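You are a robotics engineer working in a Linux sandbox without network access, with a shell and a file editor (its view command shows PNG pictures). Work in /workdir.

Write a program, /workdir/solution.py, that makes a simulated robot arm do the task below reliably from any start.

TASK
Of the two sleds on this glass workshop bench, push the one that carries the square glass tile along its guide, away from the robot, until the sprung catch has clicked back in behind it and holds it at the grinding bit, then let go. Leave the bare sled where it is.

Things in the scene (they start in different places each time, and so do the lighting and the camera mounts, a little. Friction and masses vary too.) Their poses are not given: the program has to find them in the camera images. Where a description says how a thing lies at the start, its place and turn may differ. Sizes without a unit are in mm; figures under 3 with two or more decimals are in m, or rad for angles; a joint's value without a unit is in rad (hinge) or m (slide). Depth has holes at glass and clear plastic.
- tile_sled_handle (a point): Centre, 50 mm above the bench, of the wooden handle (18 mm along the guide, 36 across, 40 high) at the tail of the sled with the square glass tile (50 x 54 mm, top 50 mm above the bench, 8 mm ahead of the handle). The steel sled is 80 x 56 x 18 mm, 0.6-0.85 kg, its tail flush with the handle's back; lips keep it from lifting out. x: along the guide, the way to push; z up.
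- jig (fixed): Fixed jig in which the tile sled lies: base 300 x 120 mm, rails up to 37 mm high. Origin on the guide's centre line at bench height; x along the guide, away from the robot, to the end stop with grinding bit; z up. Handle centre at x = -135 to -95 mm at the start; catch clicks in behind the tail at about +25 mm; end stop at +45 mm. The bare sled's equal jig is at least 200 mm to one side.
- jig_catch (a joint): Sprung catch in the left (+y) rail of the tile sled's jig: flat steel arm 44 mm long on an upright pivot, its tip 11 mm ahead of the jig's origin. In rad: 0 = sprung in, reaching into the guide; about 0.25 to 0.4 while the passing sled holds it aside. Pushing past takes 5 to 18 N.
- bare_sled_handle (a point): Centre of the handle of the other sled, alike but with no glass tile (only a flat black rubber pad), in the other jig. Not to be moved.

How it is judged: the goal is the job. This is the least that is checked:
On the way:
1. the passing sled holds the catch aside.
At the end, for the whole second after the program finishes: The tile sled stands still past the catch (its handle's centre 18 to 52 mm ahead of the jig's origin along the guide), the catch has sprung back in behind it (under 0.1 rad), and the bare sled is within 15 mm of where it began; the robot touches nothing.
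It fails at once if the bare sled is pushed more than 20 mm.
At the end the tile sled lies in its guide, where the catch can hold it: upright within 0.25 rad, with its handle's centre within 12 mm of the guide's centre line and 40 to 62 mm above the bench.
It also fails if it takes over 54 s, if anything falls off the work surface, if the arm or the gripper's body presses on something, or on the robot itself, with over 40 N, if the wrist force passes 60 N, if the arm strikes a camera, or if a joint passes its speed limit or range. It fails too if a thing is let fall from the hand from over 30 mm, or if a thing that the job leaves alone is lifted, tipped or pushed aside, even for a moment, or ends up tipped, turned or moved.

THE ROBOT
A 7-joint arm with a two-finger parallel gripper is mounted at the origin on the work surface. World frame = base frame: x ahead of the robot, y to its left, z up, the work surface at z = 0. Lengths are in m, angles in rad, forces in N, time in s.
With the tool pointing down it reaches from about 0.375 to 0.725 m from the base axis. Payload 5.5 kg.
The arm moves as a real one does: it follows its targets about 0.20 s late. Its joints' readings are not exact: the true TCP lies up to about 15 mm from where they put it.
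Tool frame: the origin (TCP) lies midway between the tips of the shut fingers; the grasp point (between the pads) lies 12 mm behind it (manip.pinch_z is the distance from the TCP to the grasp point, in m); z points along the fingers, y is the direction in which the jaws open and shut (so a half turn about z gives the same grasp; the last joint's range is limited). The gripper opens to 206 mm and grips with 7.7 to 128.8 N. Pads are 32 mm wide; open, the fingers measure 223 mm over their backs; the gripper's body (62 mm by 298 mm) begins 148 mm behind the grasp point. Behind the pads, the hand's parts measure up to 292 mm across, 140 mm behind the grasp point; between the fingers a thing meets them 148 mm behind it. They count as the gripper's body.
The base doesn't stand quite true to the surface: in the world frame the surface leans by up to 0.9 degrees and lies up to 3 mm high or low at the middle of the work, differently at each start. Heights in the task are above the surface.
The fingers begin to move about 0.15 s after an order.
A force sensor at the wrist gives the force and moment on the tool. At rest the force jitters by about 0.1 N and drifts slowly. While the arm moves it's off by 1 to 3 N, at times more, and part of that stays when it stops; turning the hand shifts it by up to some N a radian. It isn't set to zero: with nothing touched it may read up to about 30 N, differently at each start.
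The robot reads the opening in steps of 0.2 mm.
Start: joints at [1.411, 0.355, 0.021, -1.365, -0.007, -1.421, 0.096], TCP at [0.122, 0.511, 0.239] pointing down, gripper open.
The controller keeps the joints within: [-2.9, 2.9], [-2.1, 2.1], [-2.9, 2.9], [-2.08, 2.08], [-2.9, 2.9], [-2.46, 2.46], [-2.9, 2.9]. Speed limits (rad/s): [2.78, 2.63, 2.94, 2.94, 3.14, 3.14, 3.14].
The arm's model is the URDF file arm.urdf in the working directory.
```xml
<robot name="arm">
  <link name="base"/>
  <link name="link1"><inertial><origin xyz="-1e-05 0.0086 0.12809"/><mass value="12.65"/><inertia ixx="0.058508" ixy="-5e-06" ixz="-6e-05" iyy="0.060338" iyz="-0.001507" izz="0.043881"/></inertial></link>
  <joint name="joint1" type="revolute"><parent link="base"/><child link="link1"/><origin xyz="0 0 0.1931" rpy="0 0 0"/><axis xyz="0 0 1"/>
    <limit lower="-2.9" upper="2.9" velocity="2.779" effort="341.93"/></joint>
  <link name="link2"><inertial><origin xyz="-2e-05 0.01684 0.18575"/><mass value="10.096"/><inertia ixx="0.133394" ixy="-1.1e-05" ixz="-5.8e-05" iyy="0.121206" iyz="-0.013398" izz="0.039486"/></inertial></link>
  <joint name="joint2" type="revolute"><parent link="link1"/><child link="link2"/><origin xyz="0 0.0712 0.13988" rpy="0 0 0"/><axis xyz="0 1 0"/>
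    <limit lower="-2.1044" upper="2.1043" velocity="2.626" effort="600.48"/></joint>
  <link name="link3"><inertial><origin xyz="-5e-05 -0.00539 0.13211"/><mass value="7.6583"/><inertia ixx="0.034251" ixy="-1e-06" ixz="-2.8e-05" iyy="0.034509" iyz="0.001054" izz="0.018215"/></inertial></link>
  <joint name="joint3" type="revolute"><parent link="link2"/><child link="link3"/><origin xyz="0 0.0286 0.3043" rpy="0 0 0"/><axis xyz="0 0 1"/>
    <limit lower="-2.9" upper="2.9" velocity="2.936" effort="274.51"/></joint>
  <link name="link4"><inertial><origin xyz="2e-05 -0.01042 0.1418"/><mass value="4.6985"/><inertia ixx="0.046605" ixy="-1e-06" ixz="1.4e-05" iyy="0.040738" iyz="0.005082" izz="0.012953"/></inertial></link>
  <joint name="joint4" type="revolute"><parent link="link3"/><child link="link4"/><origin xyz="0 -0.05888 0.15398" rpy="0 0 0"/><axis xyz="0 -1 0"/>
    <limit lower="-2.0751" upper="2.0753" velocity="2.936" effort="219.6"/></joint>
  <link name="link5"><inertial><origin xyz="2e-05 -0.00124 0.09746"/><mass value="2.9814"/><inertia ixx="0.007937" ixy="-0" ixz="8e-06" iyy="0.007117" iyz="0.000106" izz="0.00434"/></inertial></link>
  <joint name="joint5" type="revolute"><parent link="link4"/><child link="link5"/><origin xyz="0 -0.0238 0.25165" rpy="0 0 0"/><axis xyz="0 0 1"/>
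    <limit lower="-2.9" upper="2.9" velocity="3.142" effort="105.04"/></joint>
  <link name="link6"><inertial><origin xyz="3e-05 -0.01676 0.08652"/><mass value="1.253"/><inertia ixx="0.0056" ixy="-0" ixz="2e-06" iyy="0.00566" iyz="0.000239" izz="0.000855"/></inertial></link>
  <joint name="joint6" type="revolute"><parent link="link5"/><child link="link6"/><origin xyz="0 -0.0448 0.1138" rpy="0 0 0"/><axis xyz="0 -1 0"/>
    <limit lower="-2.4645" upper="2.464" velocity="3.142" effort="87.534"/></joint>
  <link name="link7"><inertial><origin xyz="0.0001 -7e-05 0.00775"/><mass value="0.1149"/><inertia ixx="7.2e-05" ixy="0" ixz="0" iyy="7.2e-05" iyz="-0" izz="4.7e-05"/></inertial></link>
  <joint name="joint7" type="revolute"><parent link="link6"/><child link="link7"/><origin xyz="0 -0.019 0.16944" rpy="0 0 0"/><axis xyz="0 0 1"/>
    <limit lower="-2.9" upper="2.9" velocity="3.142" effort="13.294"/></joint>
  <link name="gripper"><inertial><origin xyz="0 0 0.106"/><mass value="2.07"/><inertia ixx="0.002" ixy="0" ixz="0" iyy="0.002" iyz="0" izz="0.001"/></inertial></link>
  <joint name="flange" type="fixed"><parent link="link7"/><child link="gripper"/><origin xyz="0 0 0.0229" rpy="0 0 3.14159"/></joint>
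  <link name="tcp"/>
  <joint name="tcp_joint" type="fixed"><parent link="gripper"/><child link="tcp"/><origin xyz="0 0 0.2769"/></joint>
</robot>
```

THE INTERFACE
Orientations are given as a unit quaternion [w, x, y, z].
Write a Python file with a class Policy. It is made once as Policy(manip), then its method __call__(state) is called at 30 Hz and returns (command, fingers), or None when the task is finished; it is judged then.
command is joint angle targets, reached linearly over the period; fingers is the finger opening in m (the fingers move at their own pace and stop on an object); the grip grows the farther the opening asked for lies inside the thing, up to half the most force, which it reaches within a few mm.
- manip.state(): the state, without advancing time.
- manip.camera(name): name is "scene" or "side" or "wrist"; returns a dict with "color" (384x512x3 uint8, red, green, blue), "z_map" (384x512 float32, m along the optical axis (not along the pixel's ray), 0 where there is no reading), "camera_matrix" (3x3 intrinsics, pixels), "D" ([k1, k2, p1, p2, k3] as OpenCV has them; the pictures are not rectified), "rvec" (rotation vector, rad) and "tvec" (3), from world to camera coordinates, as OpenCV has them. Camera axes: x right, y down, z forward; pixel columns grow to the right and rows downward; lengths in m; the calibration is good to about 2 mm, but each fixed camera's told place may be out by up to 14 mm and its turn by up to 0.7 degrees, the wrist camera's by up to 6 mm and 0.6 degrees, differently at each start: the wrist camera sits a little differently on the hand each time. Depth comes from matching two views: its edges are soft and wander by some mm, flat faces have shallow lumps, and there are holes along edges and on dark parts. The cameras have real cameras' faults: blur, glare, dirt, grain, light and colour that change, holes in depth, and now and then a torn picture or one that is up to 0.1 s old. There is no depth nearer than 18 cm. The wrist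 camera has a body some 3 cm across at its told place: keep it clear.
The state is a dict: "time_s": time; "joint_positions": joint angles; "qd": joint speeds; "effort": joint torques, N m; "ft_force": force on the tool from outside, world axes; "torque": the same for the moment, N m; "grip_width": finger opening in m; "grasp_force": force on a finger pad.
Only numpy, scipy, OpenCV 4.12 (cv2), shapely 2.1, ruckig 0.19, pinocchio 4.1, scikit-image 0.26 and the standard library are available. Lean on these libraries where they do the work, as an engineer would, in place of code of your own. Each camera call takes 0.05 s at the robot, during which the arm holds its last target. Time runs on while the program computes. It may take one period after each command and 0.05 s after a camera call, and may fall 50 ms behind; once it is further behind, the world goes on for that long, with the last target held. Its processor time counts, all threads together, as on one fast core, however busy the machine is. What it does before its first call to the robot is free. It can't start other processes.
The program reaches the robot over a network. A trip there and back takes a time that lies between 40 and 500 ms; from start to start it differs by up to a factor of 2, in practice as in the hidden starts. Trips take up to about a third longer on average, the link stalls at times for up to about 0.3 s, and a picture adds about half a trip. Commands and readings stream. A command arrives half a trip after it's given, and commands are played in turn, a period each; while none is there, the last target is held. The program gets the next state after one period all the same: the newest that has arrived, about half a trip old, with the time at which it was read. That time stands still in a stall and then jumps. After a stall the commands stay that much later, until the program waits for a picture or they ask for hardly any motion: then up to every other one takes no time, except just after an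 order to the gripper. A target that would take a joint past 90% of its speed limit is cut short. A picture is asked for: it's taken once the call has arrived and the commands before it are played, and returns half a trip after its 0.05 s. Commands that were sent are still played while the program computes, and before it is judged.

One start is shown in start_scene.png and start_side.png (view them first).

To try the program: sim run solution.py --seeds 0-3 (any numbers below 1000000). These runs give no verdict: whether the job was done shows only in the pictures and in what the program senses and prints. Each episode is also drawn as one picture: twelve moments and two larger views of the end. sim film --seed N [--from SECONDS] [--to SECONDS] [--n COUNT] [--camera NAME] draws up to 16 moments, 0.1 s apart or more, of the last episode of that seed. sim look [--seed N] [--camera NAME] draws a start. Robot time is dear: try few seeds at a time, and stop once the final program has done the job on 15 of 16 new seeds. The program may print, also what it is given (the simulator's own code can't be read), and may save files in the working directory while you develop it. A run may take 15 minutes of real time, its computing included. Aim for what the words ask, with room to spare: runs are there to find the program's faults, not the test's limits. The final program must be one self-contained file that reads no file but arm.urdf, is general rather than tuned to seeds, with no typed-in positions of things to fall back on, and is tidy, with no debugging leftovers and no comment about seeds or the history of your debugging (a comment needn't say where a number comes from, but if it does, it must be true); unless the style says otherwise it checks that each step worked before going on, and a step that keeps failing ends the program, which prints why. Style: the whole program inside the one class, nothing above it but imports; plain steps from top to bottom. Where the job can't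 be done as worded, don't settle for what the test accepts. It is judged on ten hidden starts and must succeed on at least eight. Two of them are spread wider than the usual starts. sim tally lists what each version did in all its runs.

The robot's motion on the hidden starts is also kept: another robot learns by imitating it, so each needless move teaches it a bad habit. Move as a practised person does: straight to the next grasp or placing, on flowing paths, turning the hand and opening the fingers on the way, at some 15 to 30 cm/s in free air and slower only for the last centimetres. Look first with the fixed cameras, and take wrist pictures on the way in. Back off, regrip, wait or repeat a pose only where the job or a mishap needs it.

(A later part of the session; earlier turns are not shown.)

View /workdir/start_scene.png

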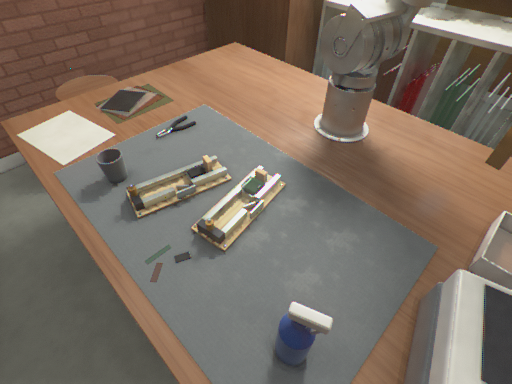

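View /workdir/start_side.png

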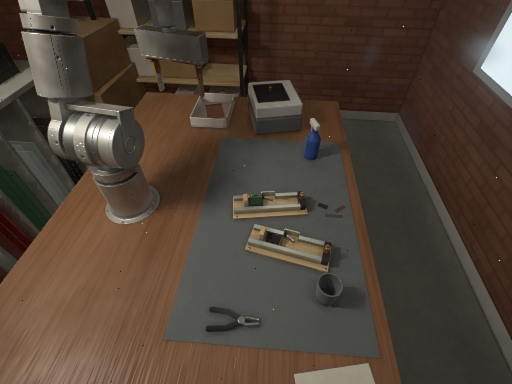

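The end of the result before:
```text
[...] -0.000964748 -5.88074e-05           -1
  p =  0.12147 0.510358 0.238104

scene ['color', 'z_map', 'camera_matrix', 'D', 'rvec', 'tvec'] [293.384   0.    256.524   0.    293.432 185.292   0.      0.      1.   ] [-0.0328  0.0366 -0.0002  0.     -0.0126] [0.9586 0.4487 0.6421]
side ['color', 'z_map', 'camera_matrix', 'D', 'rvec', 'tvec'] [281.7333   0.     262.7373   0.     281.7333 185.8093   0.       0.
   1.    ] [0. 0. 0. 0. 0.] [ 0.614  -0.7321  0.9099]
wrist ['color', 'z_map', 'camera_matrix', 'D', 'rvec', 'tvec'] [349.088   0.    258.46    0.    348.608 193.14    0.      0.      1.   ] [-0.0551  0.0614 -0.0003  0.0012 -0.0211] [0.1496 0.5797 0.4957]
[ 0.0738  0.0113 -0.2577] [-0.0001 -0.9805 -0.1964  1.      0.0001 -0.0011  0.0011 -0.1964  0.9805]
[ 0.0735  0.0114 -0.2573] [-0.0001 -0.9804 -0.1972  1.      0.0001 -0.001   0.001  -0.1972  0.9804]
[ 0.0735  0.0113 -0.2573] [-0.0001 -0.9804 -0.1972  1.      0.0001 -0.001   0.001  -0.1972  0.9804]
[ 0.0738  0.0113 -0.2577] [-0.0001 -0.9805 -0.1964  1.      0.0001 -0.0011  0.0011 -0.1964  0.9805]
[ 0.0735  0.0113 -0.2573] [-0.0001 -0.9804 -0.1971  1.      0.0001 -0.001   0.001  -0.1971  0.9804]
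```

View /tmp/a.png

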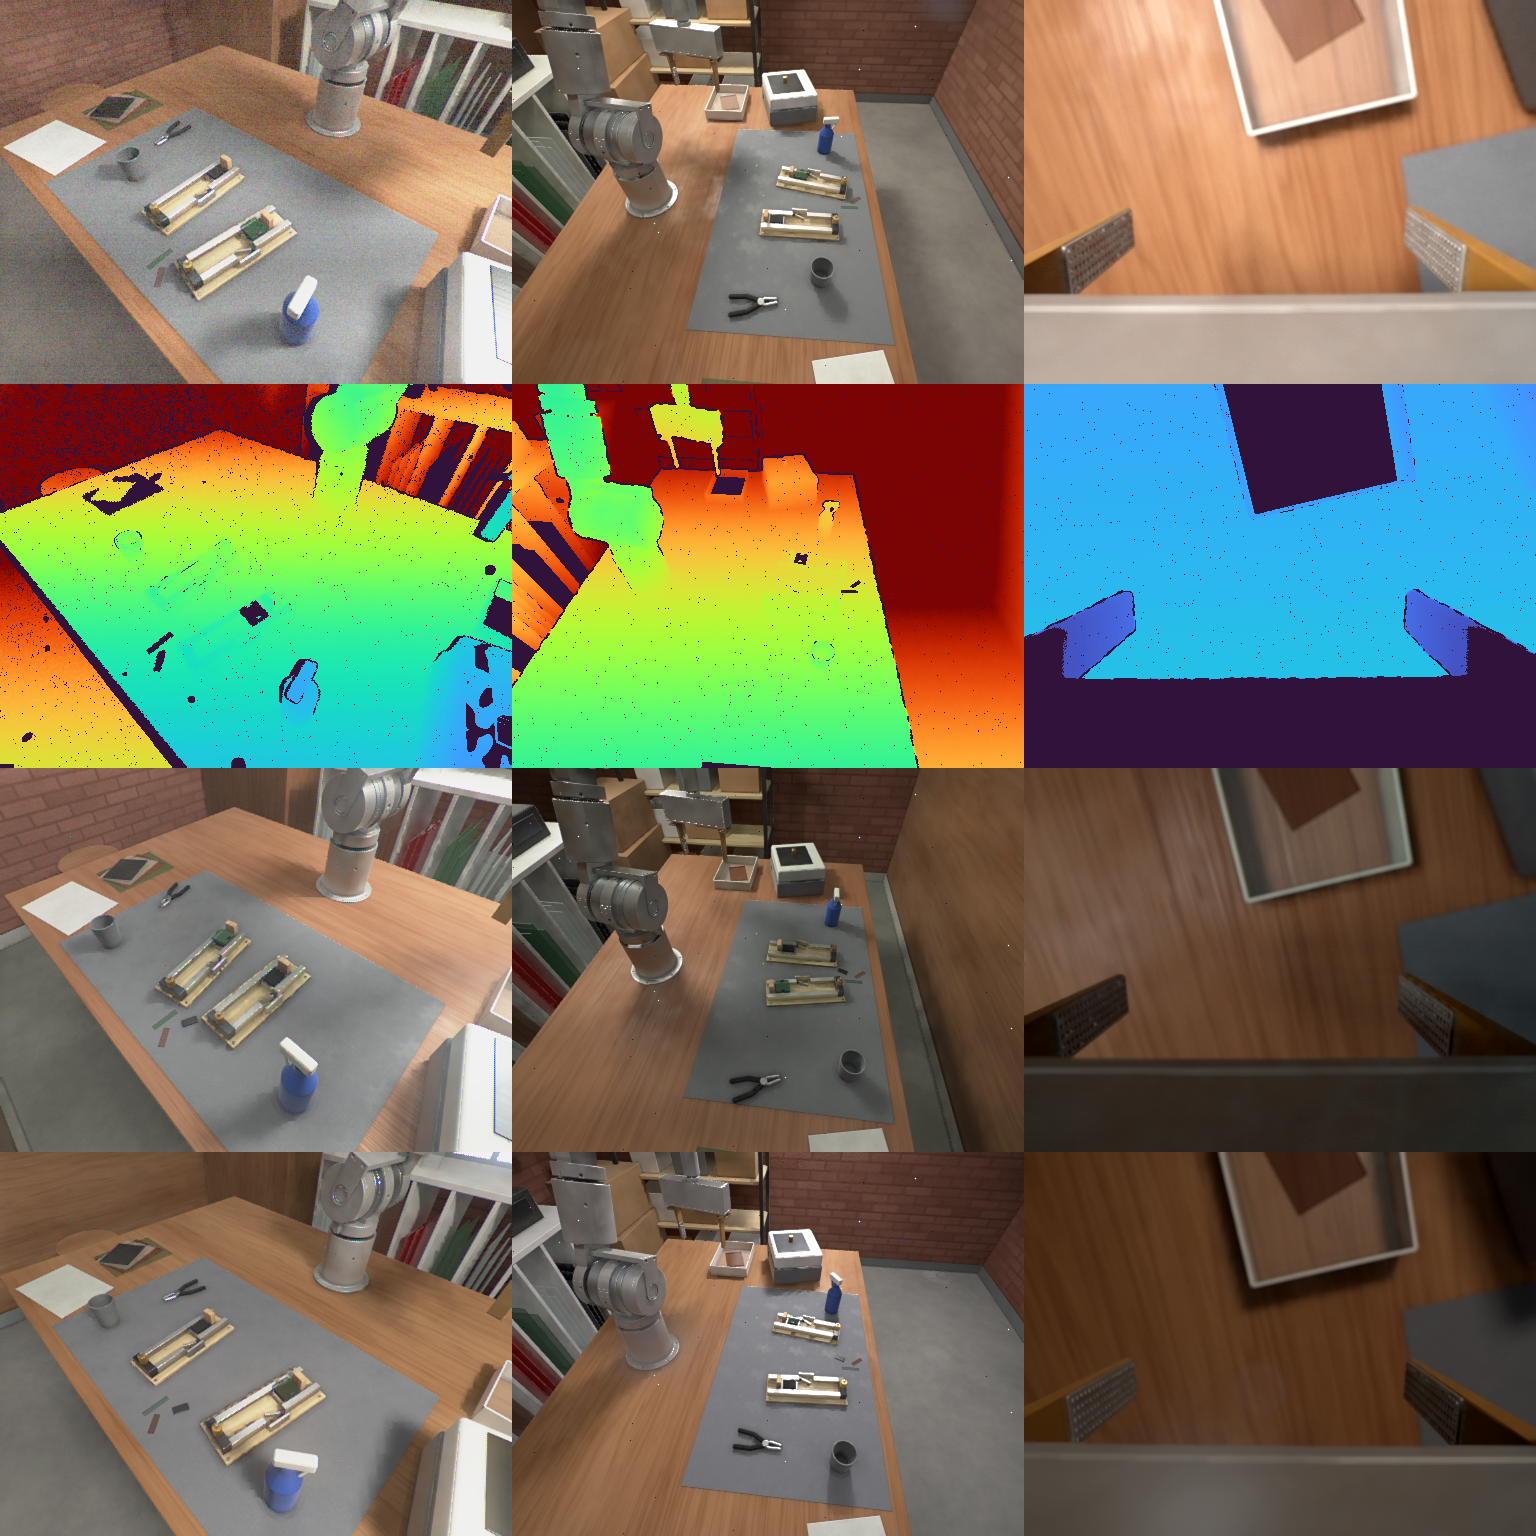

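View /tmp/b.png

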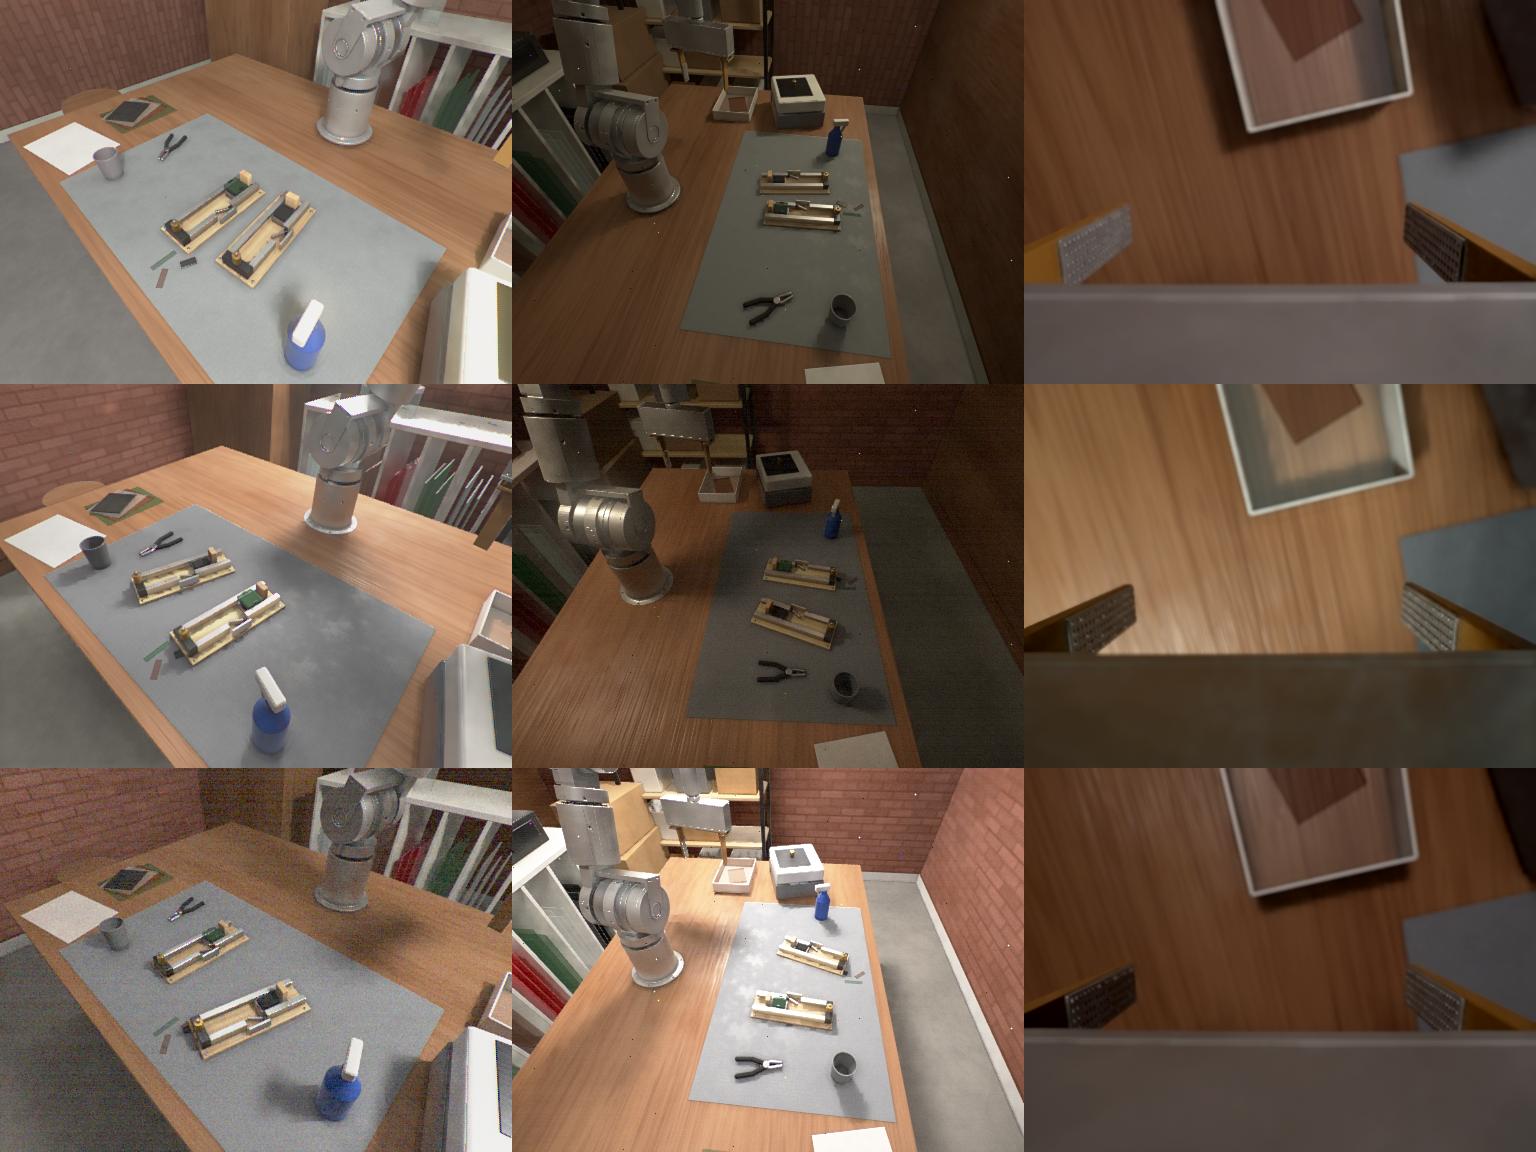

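```bash
cd /workdir/dev; cat > h.py <<'E'
import pickle,cv2,numpy as np
np.set_printoptions(precision=4,suppress=True)
def cloud(c):
    v,u=np.mgrid[:384,:512]
    n=cv2.undistortPoints(np.stack([u,v],-1).reshape(-1,1,2).astype(np.float32),np.array(c['camera_matrix']),np.array(c['D'])).reshape(384,512,2)
    ray=np.dstack([n,np.ones((384,512))]);R=cv2.Rodrigues(np.array(c['rvec']))[0]
    return (ray*c['z_map'][...,None]-c['tvec'])@R
def plane(P):
    k=np.abs(P[:,2])<.03
    for tol in (.02,.008,.004,.003):
        A=np.c_[P[:,:2],np.ones(len(P))];w=np.linalg.lstsq(A[k],P[k,2],rcond=None)[0];r=P[:,2]-A@w;k=np.abs(r)<tol
    return w,r[k].std()
if __name__=='__main__':
  rows=[]
  for i in range(6):
    d=pickle.load(open(f'data/s{i}.pkl','rb'));row=[]
    for k in ['scene','side']:
        c=d[k];P=cloud(c);ok=(c['z_map']>0)&(P[...,0]>.3)&(P[...,0]<.85)&(abs(P[...,1])<.4)
        w,s=plane(P[ok]);print(i,k,w,w@[.55,0,1],s)
        H=P[...,2]-P[...,:2]@w[:2]-w[2]
        im=np.zeros((300,380,3),np.uint8);p=P[ok];h=H[ok];o=np.argsort(h)
        col=cv2.applyColorMap(np.uint8(np.clip((h+.005)/.085*255,0,255))[:,None],cv2.COLORMAP_TURBO)[:,0]
        for j in o: cv2.circle(im,(int((.38-p[j,1])/.002),int((.88-p[j,0])/.002)),1,tuple(int(x) for x in col[j]),-1)
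        row.append(im)
    rows.append(np.hstack(row))
  cv2.imwrite('/tmp/a.png',np.hstack([np.vstack(rows[:3]),np.vstack(rows[3:])]))
E
python3 h.py
```

View /tmp/a.png

```text
0 scene [-0.0054  0.0161  0.0136] 0.01063139566276011 0.001543127723285268
0 side [-0.0104  0.0132  0.0051] -0.0006056607161591624 0.0014801829293323739
1 scene [-0.0098  0.0034 -0.0045] -0.00990823649991511 0.0015717922664780783
1 side [-0.0169 -0.0021  0.0028] -0.006471742869801038 0.0014873781122690351
2 scene [ 0.0007  0.02   -0.0084] -0.008018344402320366 0.0015720855349691041
2 side [ 0.0119  0.0148 -0.0048] 0.001741641210328211 0.001476080764191461
3 scene [ 0.0169 -0.0001 -0.0132] -0.0038855554180638897 0.0015594580952250276
3 side [ 0.0183 -0.0044 -0.0204] -0.010320535327486955 0.0014682865208713069
4 scene [-0.0164 -0.005   0.0254] 0.0163754991039435 0.0015513415696141836
4 side [-0.0154  0.0015  0.009 ] 0.0005263942522447471 0.0014725484425362947
5 scene [-0.0043  0.0065  0.011 ] 0.008657013559086357 0.0015624329973305327
5 side [0.0029 0.0184 0.0057] 0.007315467196149497 0.001509905925512696
```

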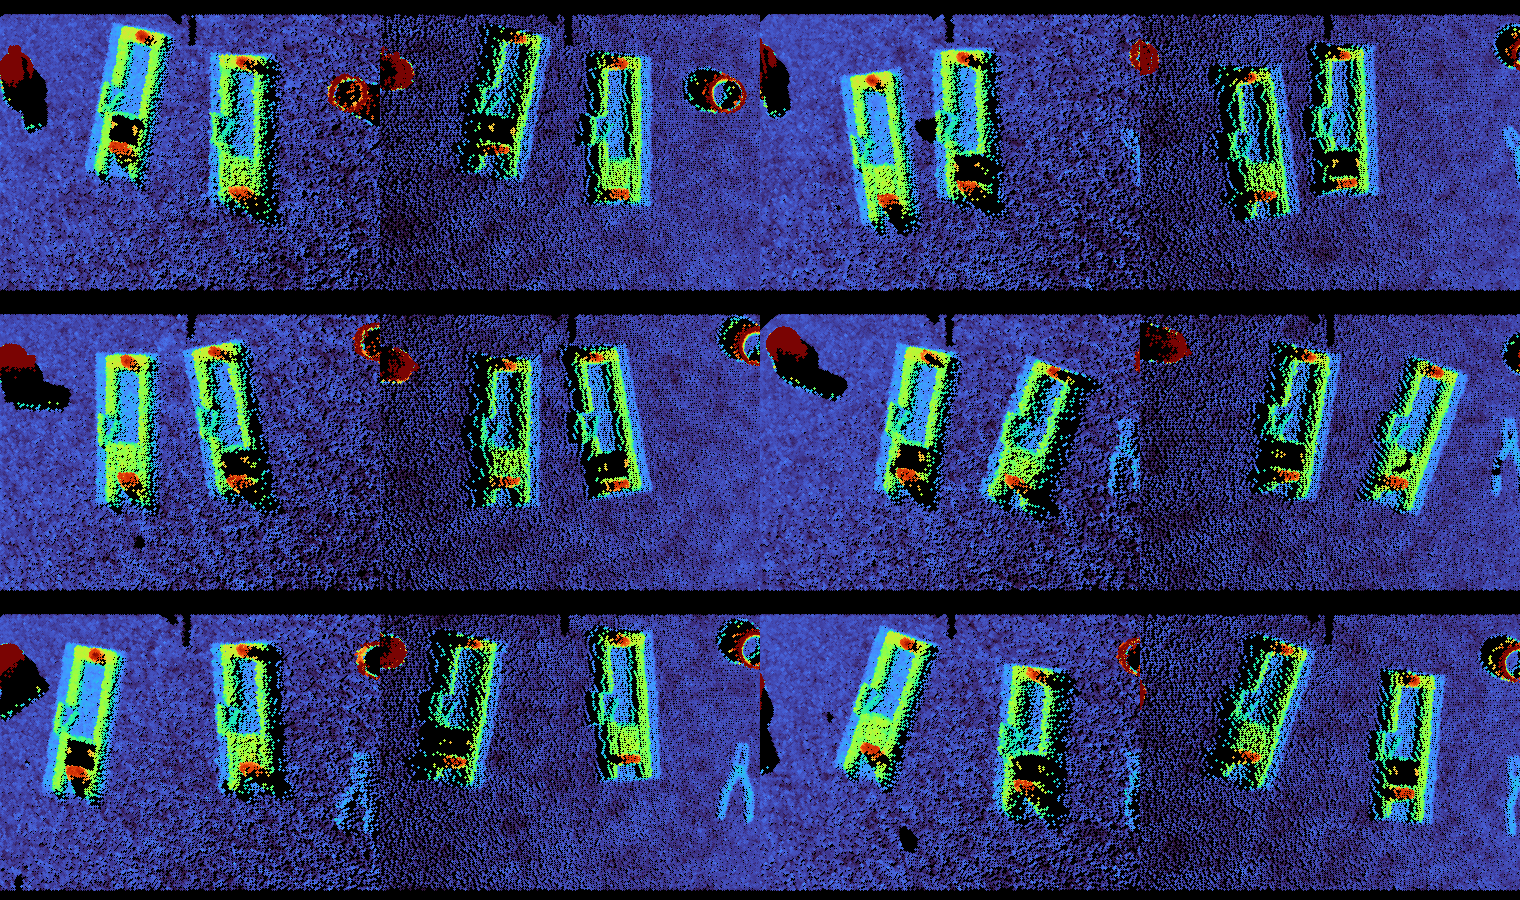

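```bash
cd /workdir/dev; cat > probe.py <<'E'
import numpy as np, pickle, cv2, pinocchio as pin
class Policy:
    def __init__(s, manip):
        s.m=manip; s.model=pin.buildModelFromUrdf('arm.urdf'); s.data=s.model.createData(); s.f=s.model.getFrameId('tcp')
        s.g=s.run(); s.log=[]
    def __call__(s, st):
        s.st=st
        return next(s.g,None)
    def cloud(s,c):
        v,u=np.mgrid[:384,:512]
        n=cv2.undistortPoints(np.stack([u,v],-1).reshape(-1,1,2).astype(np.float32),np.array(c['camera_matrix']),np.array(c['D'])).reshape(384,512,2)
        ray=np.dstack([n,np.ones((384,512))]);R=cv2.Rodrigues(np.array(c['rvec']))[0]
        P=(ray*c['z_map'][...,None]-c['tvec'])@R
        P=P[(c['z_map']>0)&(P[...,0]>.3)&(P[...,0]<.88)&(abs(P[...,1])<.4)]
        k=np.abs(P[:,2])<.03;A=np.c_[P[:,:2],np.ones(len(P))]
        for tol in (.02,.008,.004,.003):
            w=np.linalg.lstsq(A[k],P[k,2],rcond=None)[0];r=P[:,2]-A@w;k=np.abs(r)<tol
        P[:,2]=r
        return P
    def find(s,P):
        im=np.zeros((200,150),np.uint8);p=P[(P[:,2]>.02)&(P[:,2]<.08)]
        im[((p[:,1]+.4)/.004).astype(int),((p[:,0]-.3)/.004).astype(int)]=1
        im=cv2.morphologyEx(im,cv2.MORPH_CLOSE,np.ones((3,3)))
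        out=[]
        for c in cv2.findContours(im,cv2.RETR_EXTERNAL,cv2.CHAIN_APPROX_NONE)[0]:
            (x,y),(a,b),t=cv2.minAreaRect(c)
            if max(a,b)>60:
                t=np.radians(t if a>b else t-90); t=(t+np.pi/2)%np.pi-np.pi/2
                out.append((x*.004+.3,y*.004-.4,t))
        return out
    def ik(s,p,yaw,q):
        c,n=np.cos(yaw),np.sin(yaw);R=np.array([[c,n,0],[n,-c,0],[0,0,-1]])
        for _ in range(20):
            pin.framesForwardKinematics(s.model,s.data,q);T=s.data.oMf[s.f]
            e=np.r_[p-T.translation,pin.log3(R@T.rotation.T)]
            if abs(e).max()<1e-5:break
            J=pin.computeFrameJacobian(s.model,s.data,q,s.f,pin.LOCAL_WORLD_ALIGNED);J[:,2]=0
            q=q+J.T@np.linalg.solve(J@J.T+1e-5*np.eye(6),e)
        return q
    def go(s,b,T):
        a=s.x;n=int(T*30)
        for i in range(1,n+16):
            u=min(i/n,1);x=a+(b-a)*(10*u**3-15*u**4+6*u**5);s.q=s.ik(x[:3],x[3],s.q)
            s.log.append((x,s.q,s.st))
            yield s.q,0.
        s.x=b
    def run(s):
        d={k:s.m.camera(k) for k in ['scene','side']};d['state']=s.st
        J=s.find(np.vstack([s.cloud(d[k]) for k in ['scene','side']]));print(J)
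        s.q=np.array(s.st['joint_positions']);pin.framesForwardKinematics(s.model,s.data,s.q);T=s.data.oMf[s.f]
        s.x=np.r_[T.translation,np.arctan2(T.rotation[1,0],T.rotation[0,0])]
        d['w']=[]
        for x,y,t in sorted(J,key=lambda j:-j[1]):
            for a,z in ((-.14,.16),(-.14,.11),(-.03,.11)):
                b=np.array([x+a*np.cos(t),y+a*np.sin(t),z,t])
                yield from s.go(b,.7+np.linalg.norm(b[:3]-s.x[:3])/.25)
                d['w'].append((s.m.camera('wrist'),s.m.state(),(x,y,t)))
        d['log']=s.log
        name='dev/data/p_%08d.pkl'%(int(abs(d['scene']['tvec'][0])*1e9)%10**8)
        pickle.dump(d,open(name,'wb')); print(name)
E
cd ..; sim run dev/probe.py --seeds 6-7
```

```text
seed 6: ran (15.97 s)
  peaks (forces smoothed over 0.04 s; joint_speed as a share of its limit): {'wrist_N': 1.49, 'joint_speed': 0.28}
  printed:
    [(0.6087630920410156, 0.1432081298828125, np.float64(-0.018516293269048356)), (0.6397183532714843, -0.08525122070312502, np.float64(-0.28379416892600484))]
    dev/data/p_13137256.pkl
seed 7: ran (16.46 s)
  peaks (forces smoothed over 0.04 s; joint_speed as a share of its limit): {'wrist_N': 1.74, 'joint_speed': 0.3}
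  printed:
    [(0.53053076171875, 0.07906256103515624, np.float64(-0.09804534079570315)), (0.5187164154052735, -0.1309757080078125, np.float64(-0.08550531417084706))]
    dev/data/p_16592864.pkl
seed 6 drawn, picture: /workdir/pics/film_8_6.png
seed 7 drawn, picture: /workdir/pics/film_8_7.png
2 run
```

```bash
cd /workdir/dev; mv data/p_13137256.pkl data/s6.pkl; mv data/p_16592864.pkl data/s7.pkl; cat > v2.py <<'E'
from h import *
for i in (6,7):
    d=pickle.load(open(f'data/s{i}.pkl','rb'));rows=[]
    ims=[];hs=[]
    for c,st,j in d['w']:
        P=cloud(c);ok=c['z_map']>0;w,s=plane(P[ok]);print(w,w@[j[0],j[1],1],s)
        H=P[...,2]-P[...,:2]@w[:2]-w[2]
        col=cv2.applyColorMap(np.uint8(np.clip((H+.005)/.125*255,0,255)),cv2.COLORMAP_TURBO);col[~ok]=0
        ims.append(c['color'][...,::-1]);hs.append(col)
    cv2.imwrite(f'/tmp/w{i}.png',np.vstack([np.hstack(ims[:3]),np.hstack(hs[:3]),np.hstack(ims[3:]),np.hstack(hs[3:])]))
E
python3 v2.py
```

View /tmp/w6.png

View /workdir/pics/film_8_6.png

```text
[-0.0055  0.0038  0.015 ] 0.012171063837693832 0.0008388509203213537
[-0.0055  0.0039  0.0149] 0.012081339131664542 0.0007955718267142178
[-0.008  -0.0008  0.0176] 0.012545406714567643 0.000993088052199572
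[-0.0051  0.0041  0.0152] 0.011571116896913758 0.0009194038929354316
[0.0008 0.0129 0.0139] 0.013381280920708782 0.001327997648732112
[-0.0105  0.0055  0.0187] 0.011549477084295611 0.0009325901076728178
[0.0099 0.0088 0.0034] 0.009312966286353298 0.000897599146771293
[0.01   0.0084 0.0032] 0.009205471689859884 0.000840538935815045
[ 0.0056 -0.0135  0.0108] 0.012738483012168294 0.001532845023461956
[0.0107 0.0067 0.0023] 0.006949829082599926 0.0009660065464253576
[0.0122 0.0085 0.0019] 0.0071253666340749785 0.000995290177761768
[0.0074 0.029  0.0108] 0.010833961969657784 0.001491327753479747
```

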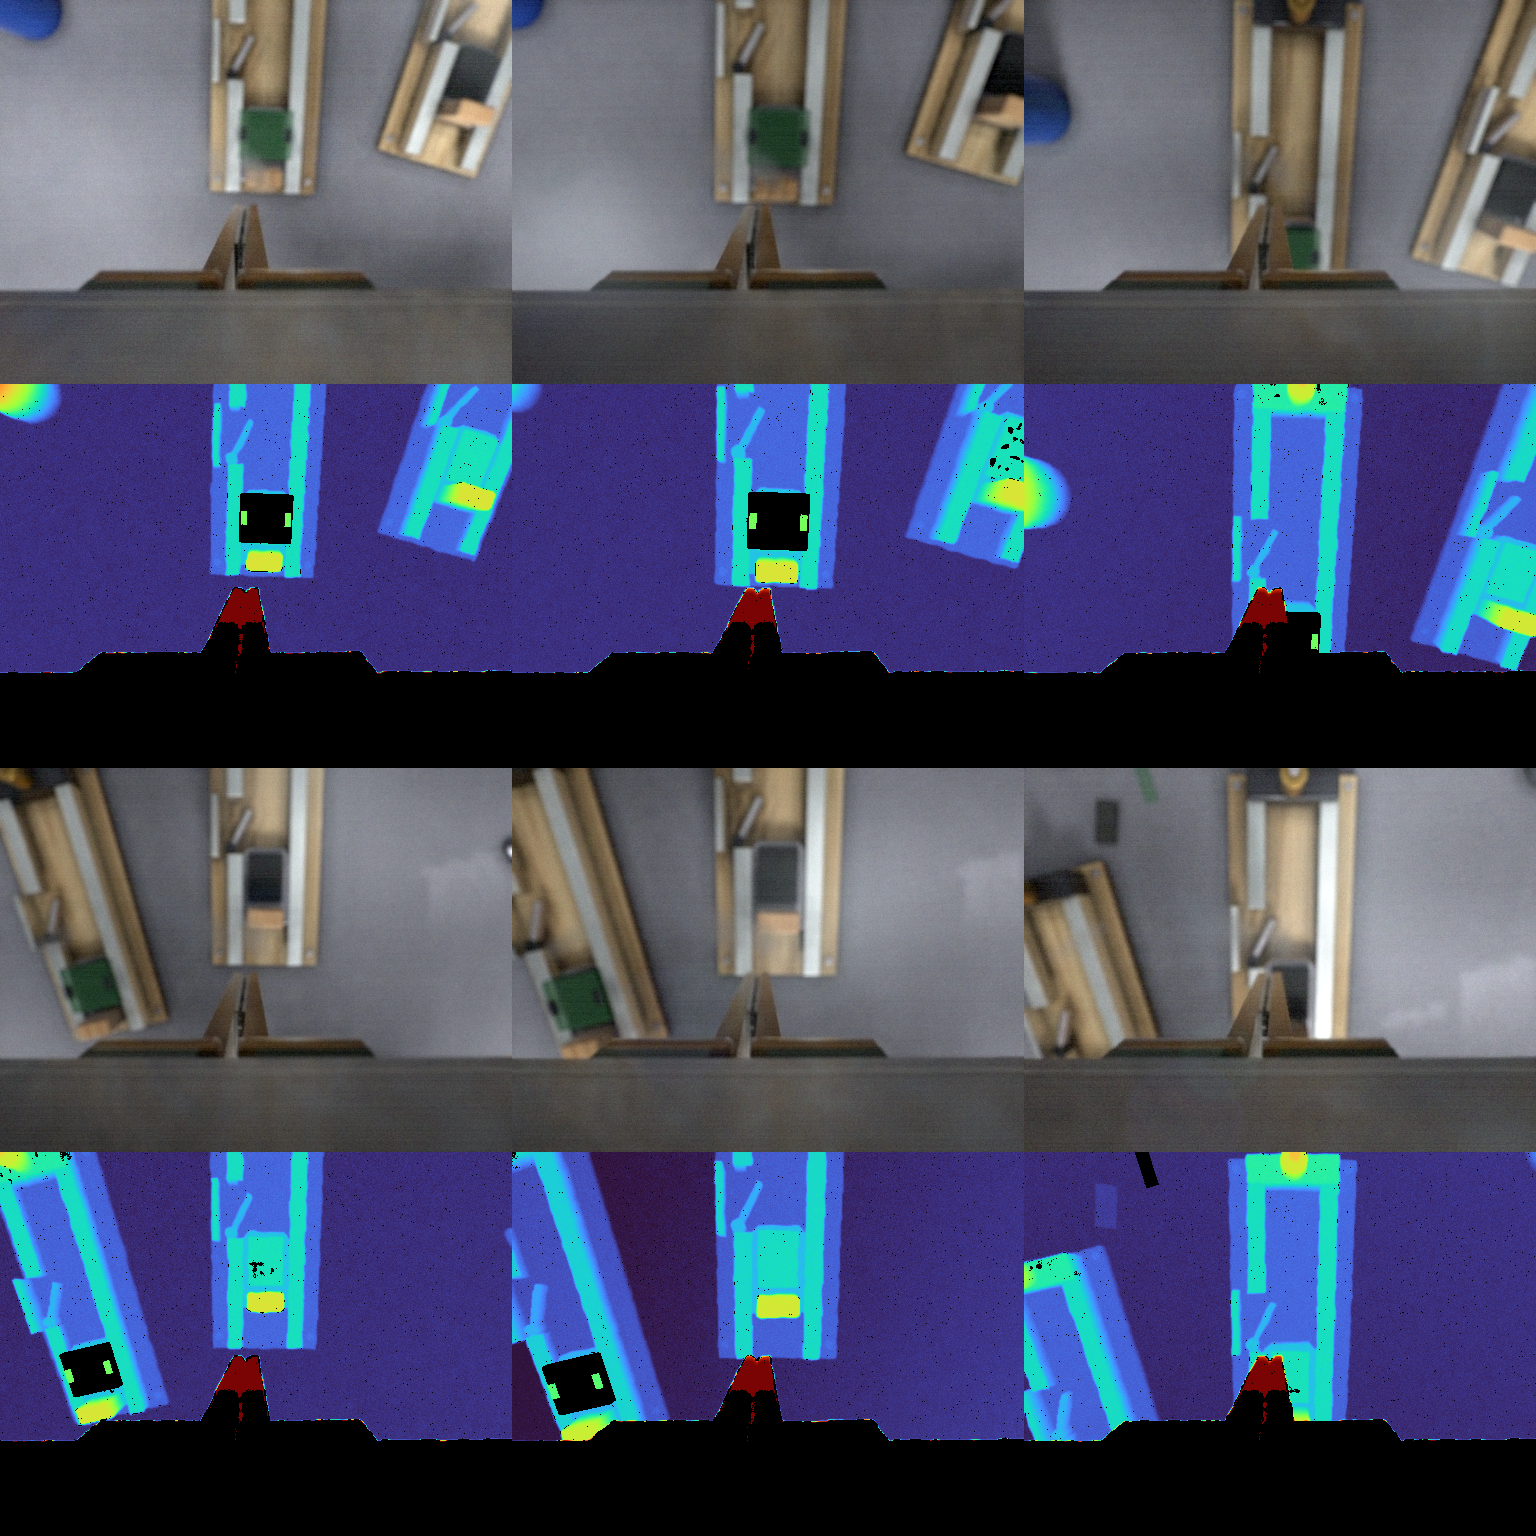

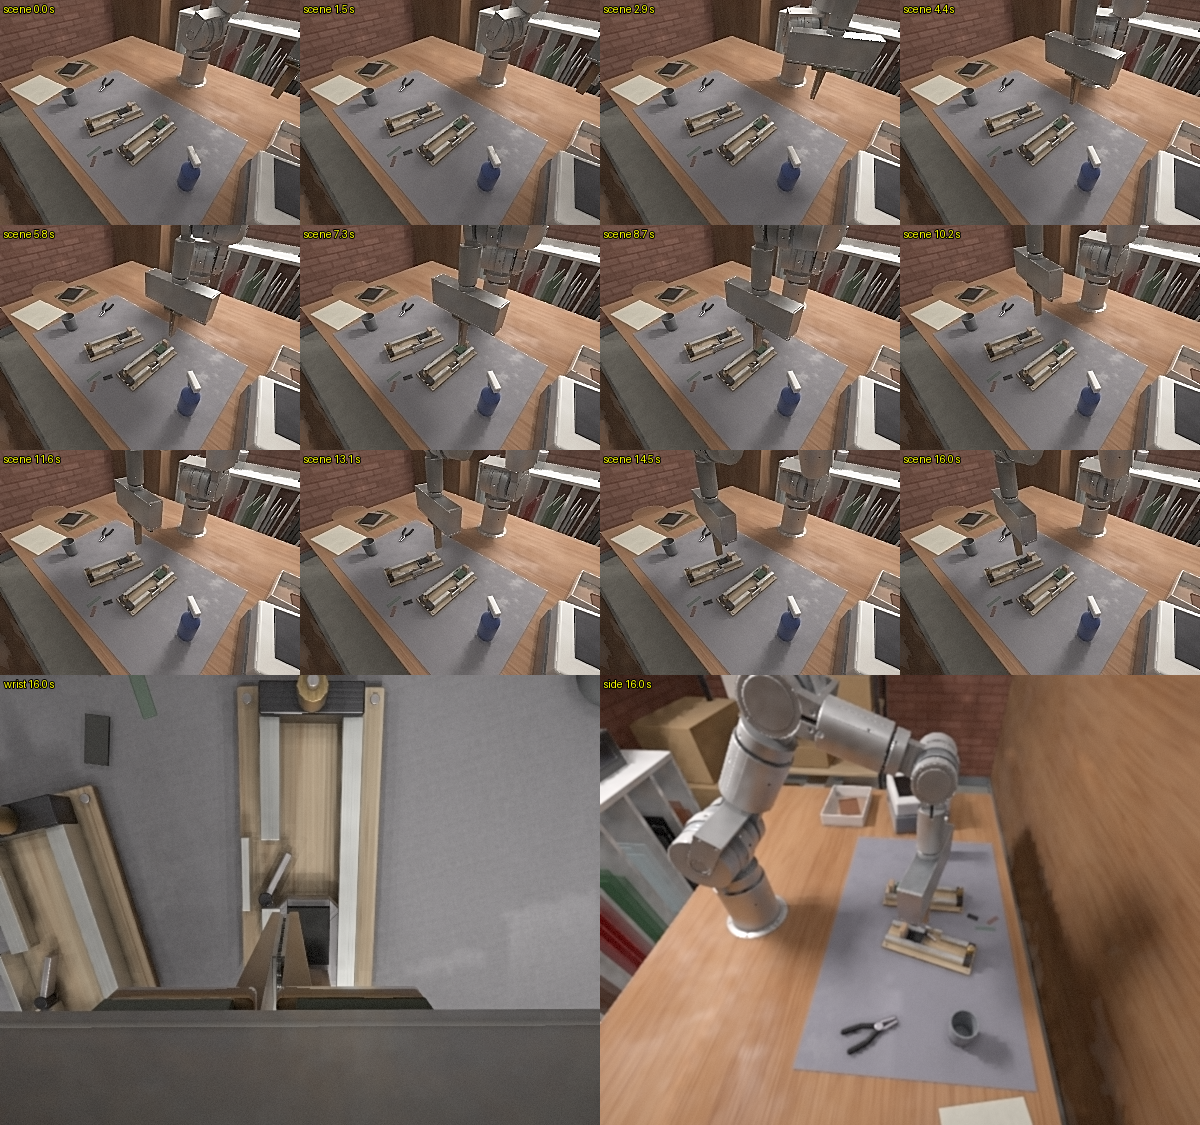

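```bash
cd /workdir/dev; cat > v3.py <<'E'
from h import *
import pinocchio as pin
m=pin.buildModelFromUrdf('../arm.urdf');D=m.createData()
def fk(q):
    pin.framesForwardKinematics(m,D,q);return D.oMf[m.getFrameId('tcp')].copy()
def plane2(P):
    A=np.c_[P[:,:2],np.ones(len(P))];h,e=np.histogram(P[:,2],np.arange(-.04,.04,.002));r=P[:,2]-e[h.argmax()]-.001
    for tol in (.005,.004,.003,.002,.002):
        k=np.abs(r)<tol;w=np.linalg.lstsq(A[k],P[k,2],rcond=None)[0];r=P[:,2]-A@w
    return w
if __name__=='__main__':
  ims=[];fs=[]
  for i in (6,7):
    d=pickle.load(open(f'data/s{i}.pkl','rb'))
    for n,(c,st,j) in enumerate(d['w']):
        P=cloud(c)[c['z_map']>0];w=plane2(P);T=fk(st['joint_positions'])
        R=cv2.Rodrigues(np.array(c['rvec']))[0];p=-R.T@c['tvec']
        print(i,n,w,T.rotation.T@(p-T.translation),T.translation)
        F=(P-T.translation)@T.rotation;F=F[(F[:,2]<.015)&(abs(F[:,1])<.04)&(abs(F[:,0])<.04)]
        if n in (0,1,3):
            im=np.zeros((500,640,3),np.uint8)
            for f in F:
                cv2.circle(im,(int(160+f[0]*4000),int(400+f[2]*4000)),1,(255,255,255),-1);cv2.circle(im,(int(480+f[1]*4000),int(400+f[2]*4000)),1,(255,255,255),-1)
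            for k in range(-10,16):
                cv2.line(im,(0,k*40),(640,k*40),(0,0,255) if k==10 else (0,90,0));cv2.line(im,(k*40,0),(k*40,500),(0,0,255) if k in(4,12) else (0,90,0))
            fs.append(im)
        if n in (1,4,5):
            H=P[:,2]-P[:,:2]@w[:2]-w[2];cs,sn=np.cos(j[2]),np.sin(j[2]);L=(P[:,:2]-j[:2])@np.array([[cs,-sn],[sn,cs]])
            im=np.zeros((1020,420,3),np.uint8);col=cv2.applyColorMap(np.uint8(np.clip((H+.005)/.085*255,0,255))[:,None],cv2.COLORMAP_TURBO)[:,0]
            for k in np.argsort(H):
                if H[k]<.08 and abs(L[k,1])<.07: cv2.circle(im,(int(210-L[k,1]*3000),int(510-L[k,0]*3000)),2,tuple(int(x) for x in col[k]),-1)
            for k in range(0,1020,30): cv2.line(im,(0,k),(420,k),(255,255,255) if (k-510)%150==0 else (70,70,70));cv2.line(im,(k,0),(k,1020),(255,255,255) if (k-210)%150==0 else (70,70,70))
            ims.append(im)
  cv2.imwrite('/tmp/a.png',np.hstack(ims[:4]));cv2.imwrite('/tmp/b.png',np.vstack([np.hstack(fs[:3]),np.hstack(fs[3:])]))
E
python3 v3.py
```

View /tmp/a.png

View /tmp/b.png

```text
6 0 [-0.0069  0.0044  0.0155] [ 0.0732  0.0109 -0.2574] [0.4686 0.1461 0.1601]
6 1 [-0.007   0.0046  0.0154] [ 0.0738  0.0112 -0.2576] [0.4689 0.1459 0.1102]
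6 2 [-0.007   0.0034  0.0156] [ 0.0733  0.0114 -0.2576] [0.5787 0.1439 0.1102]
6 3 [-0.0073  0.0024  0.0158] [ 0.0736  0.0107 -0.2572] [ 0.5054 -0.0459  0.16  ]
6 4 [-0.0072  0.0027  0.0157] [ 0.0736  0.0113 -0.2575] [ 0.5055 -0.0455  0.1102]
6 5 [-0.0076  0.0017  0.016 ] [ 0.0733  0.0114 -0.2571] [ 0.611  -0.0768  0.1106]
7 0 [0.0084 0.0095 0.0038] [ 0.0732  0.011  -0.2574] [0.3911 0.0929 0.16  ]
7 1 [0.0078 0.0096 0.0039] [ 0.0735  0.0112 -0.2574] [0.3913 0.0929 0.1103]
7 2 [0.0071 0.0081 0.0048] [ 0.0733  0.0111 -0.2577] [0.5005 0.0821 0.11  ]
7 3 [0.0071 0.0061 0.0034] [ 0.074   0.0108 -0.2572] [ 0.3792 -0.1189  0.16  ]
7 4 [0.0063 0.0062 0.0036] [ 0.0736  0.0113 -0.2575] [ 0.3798 -0.1187  0.1105]
7 5 [0.0051 0.0054 0.0046] [ 0.0734  0.0113 -0.2579] [ 0.4887 -0.1284  0.11  ]
```

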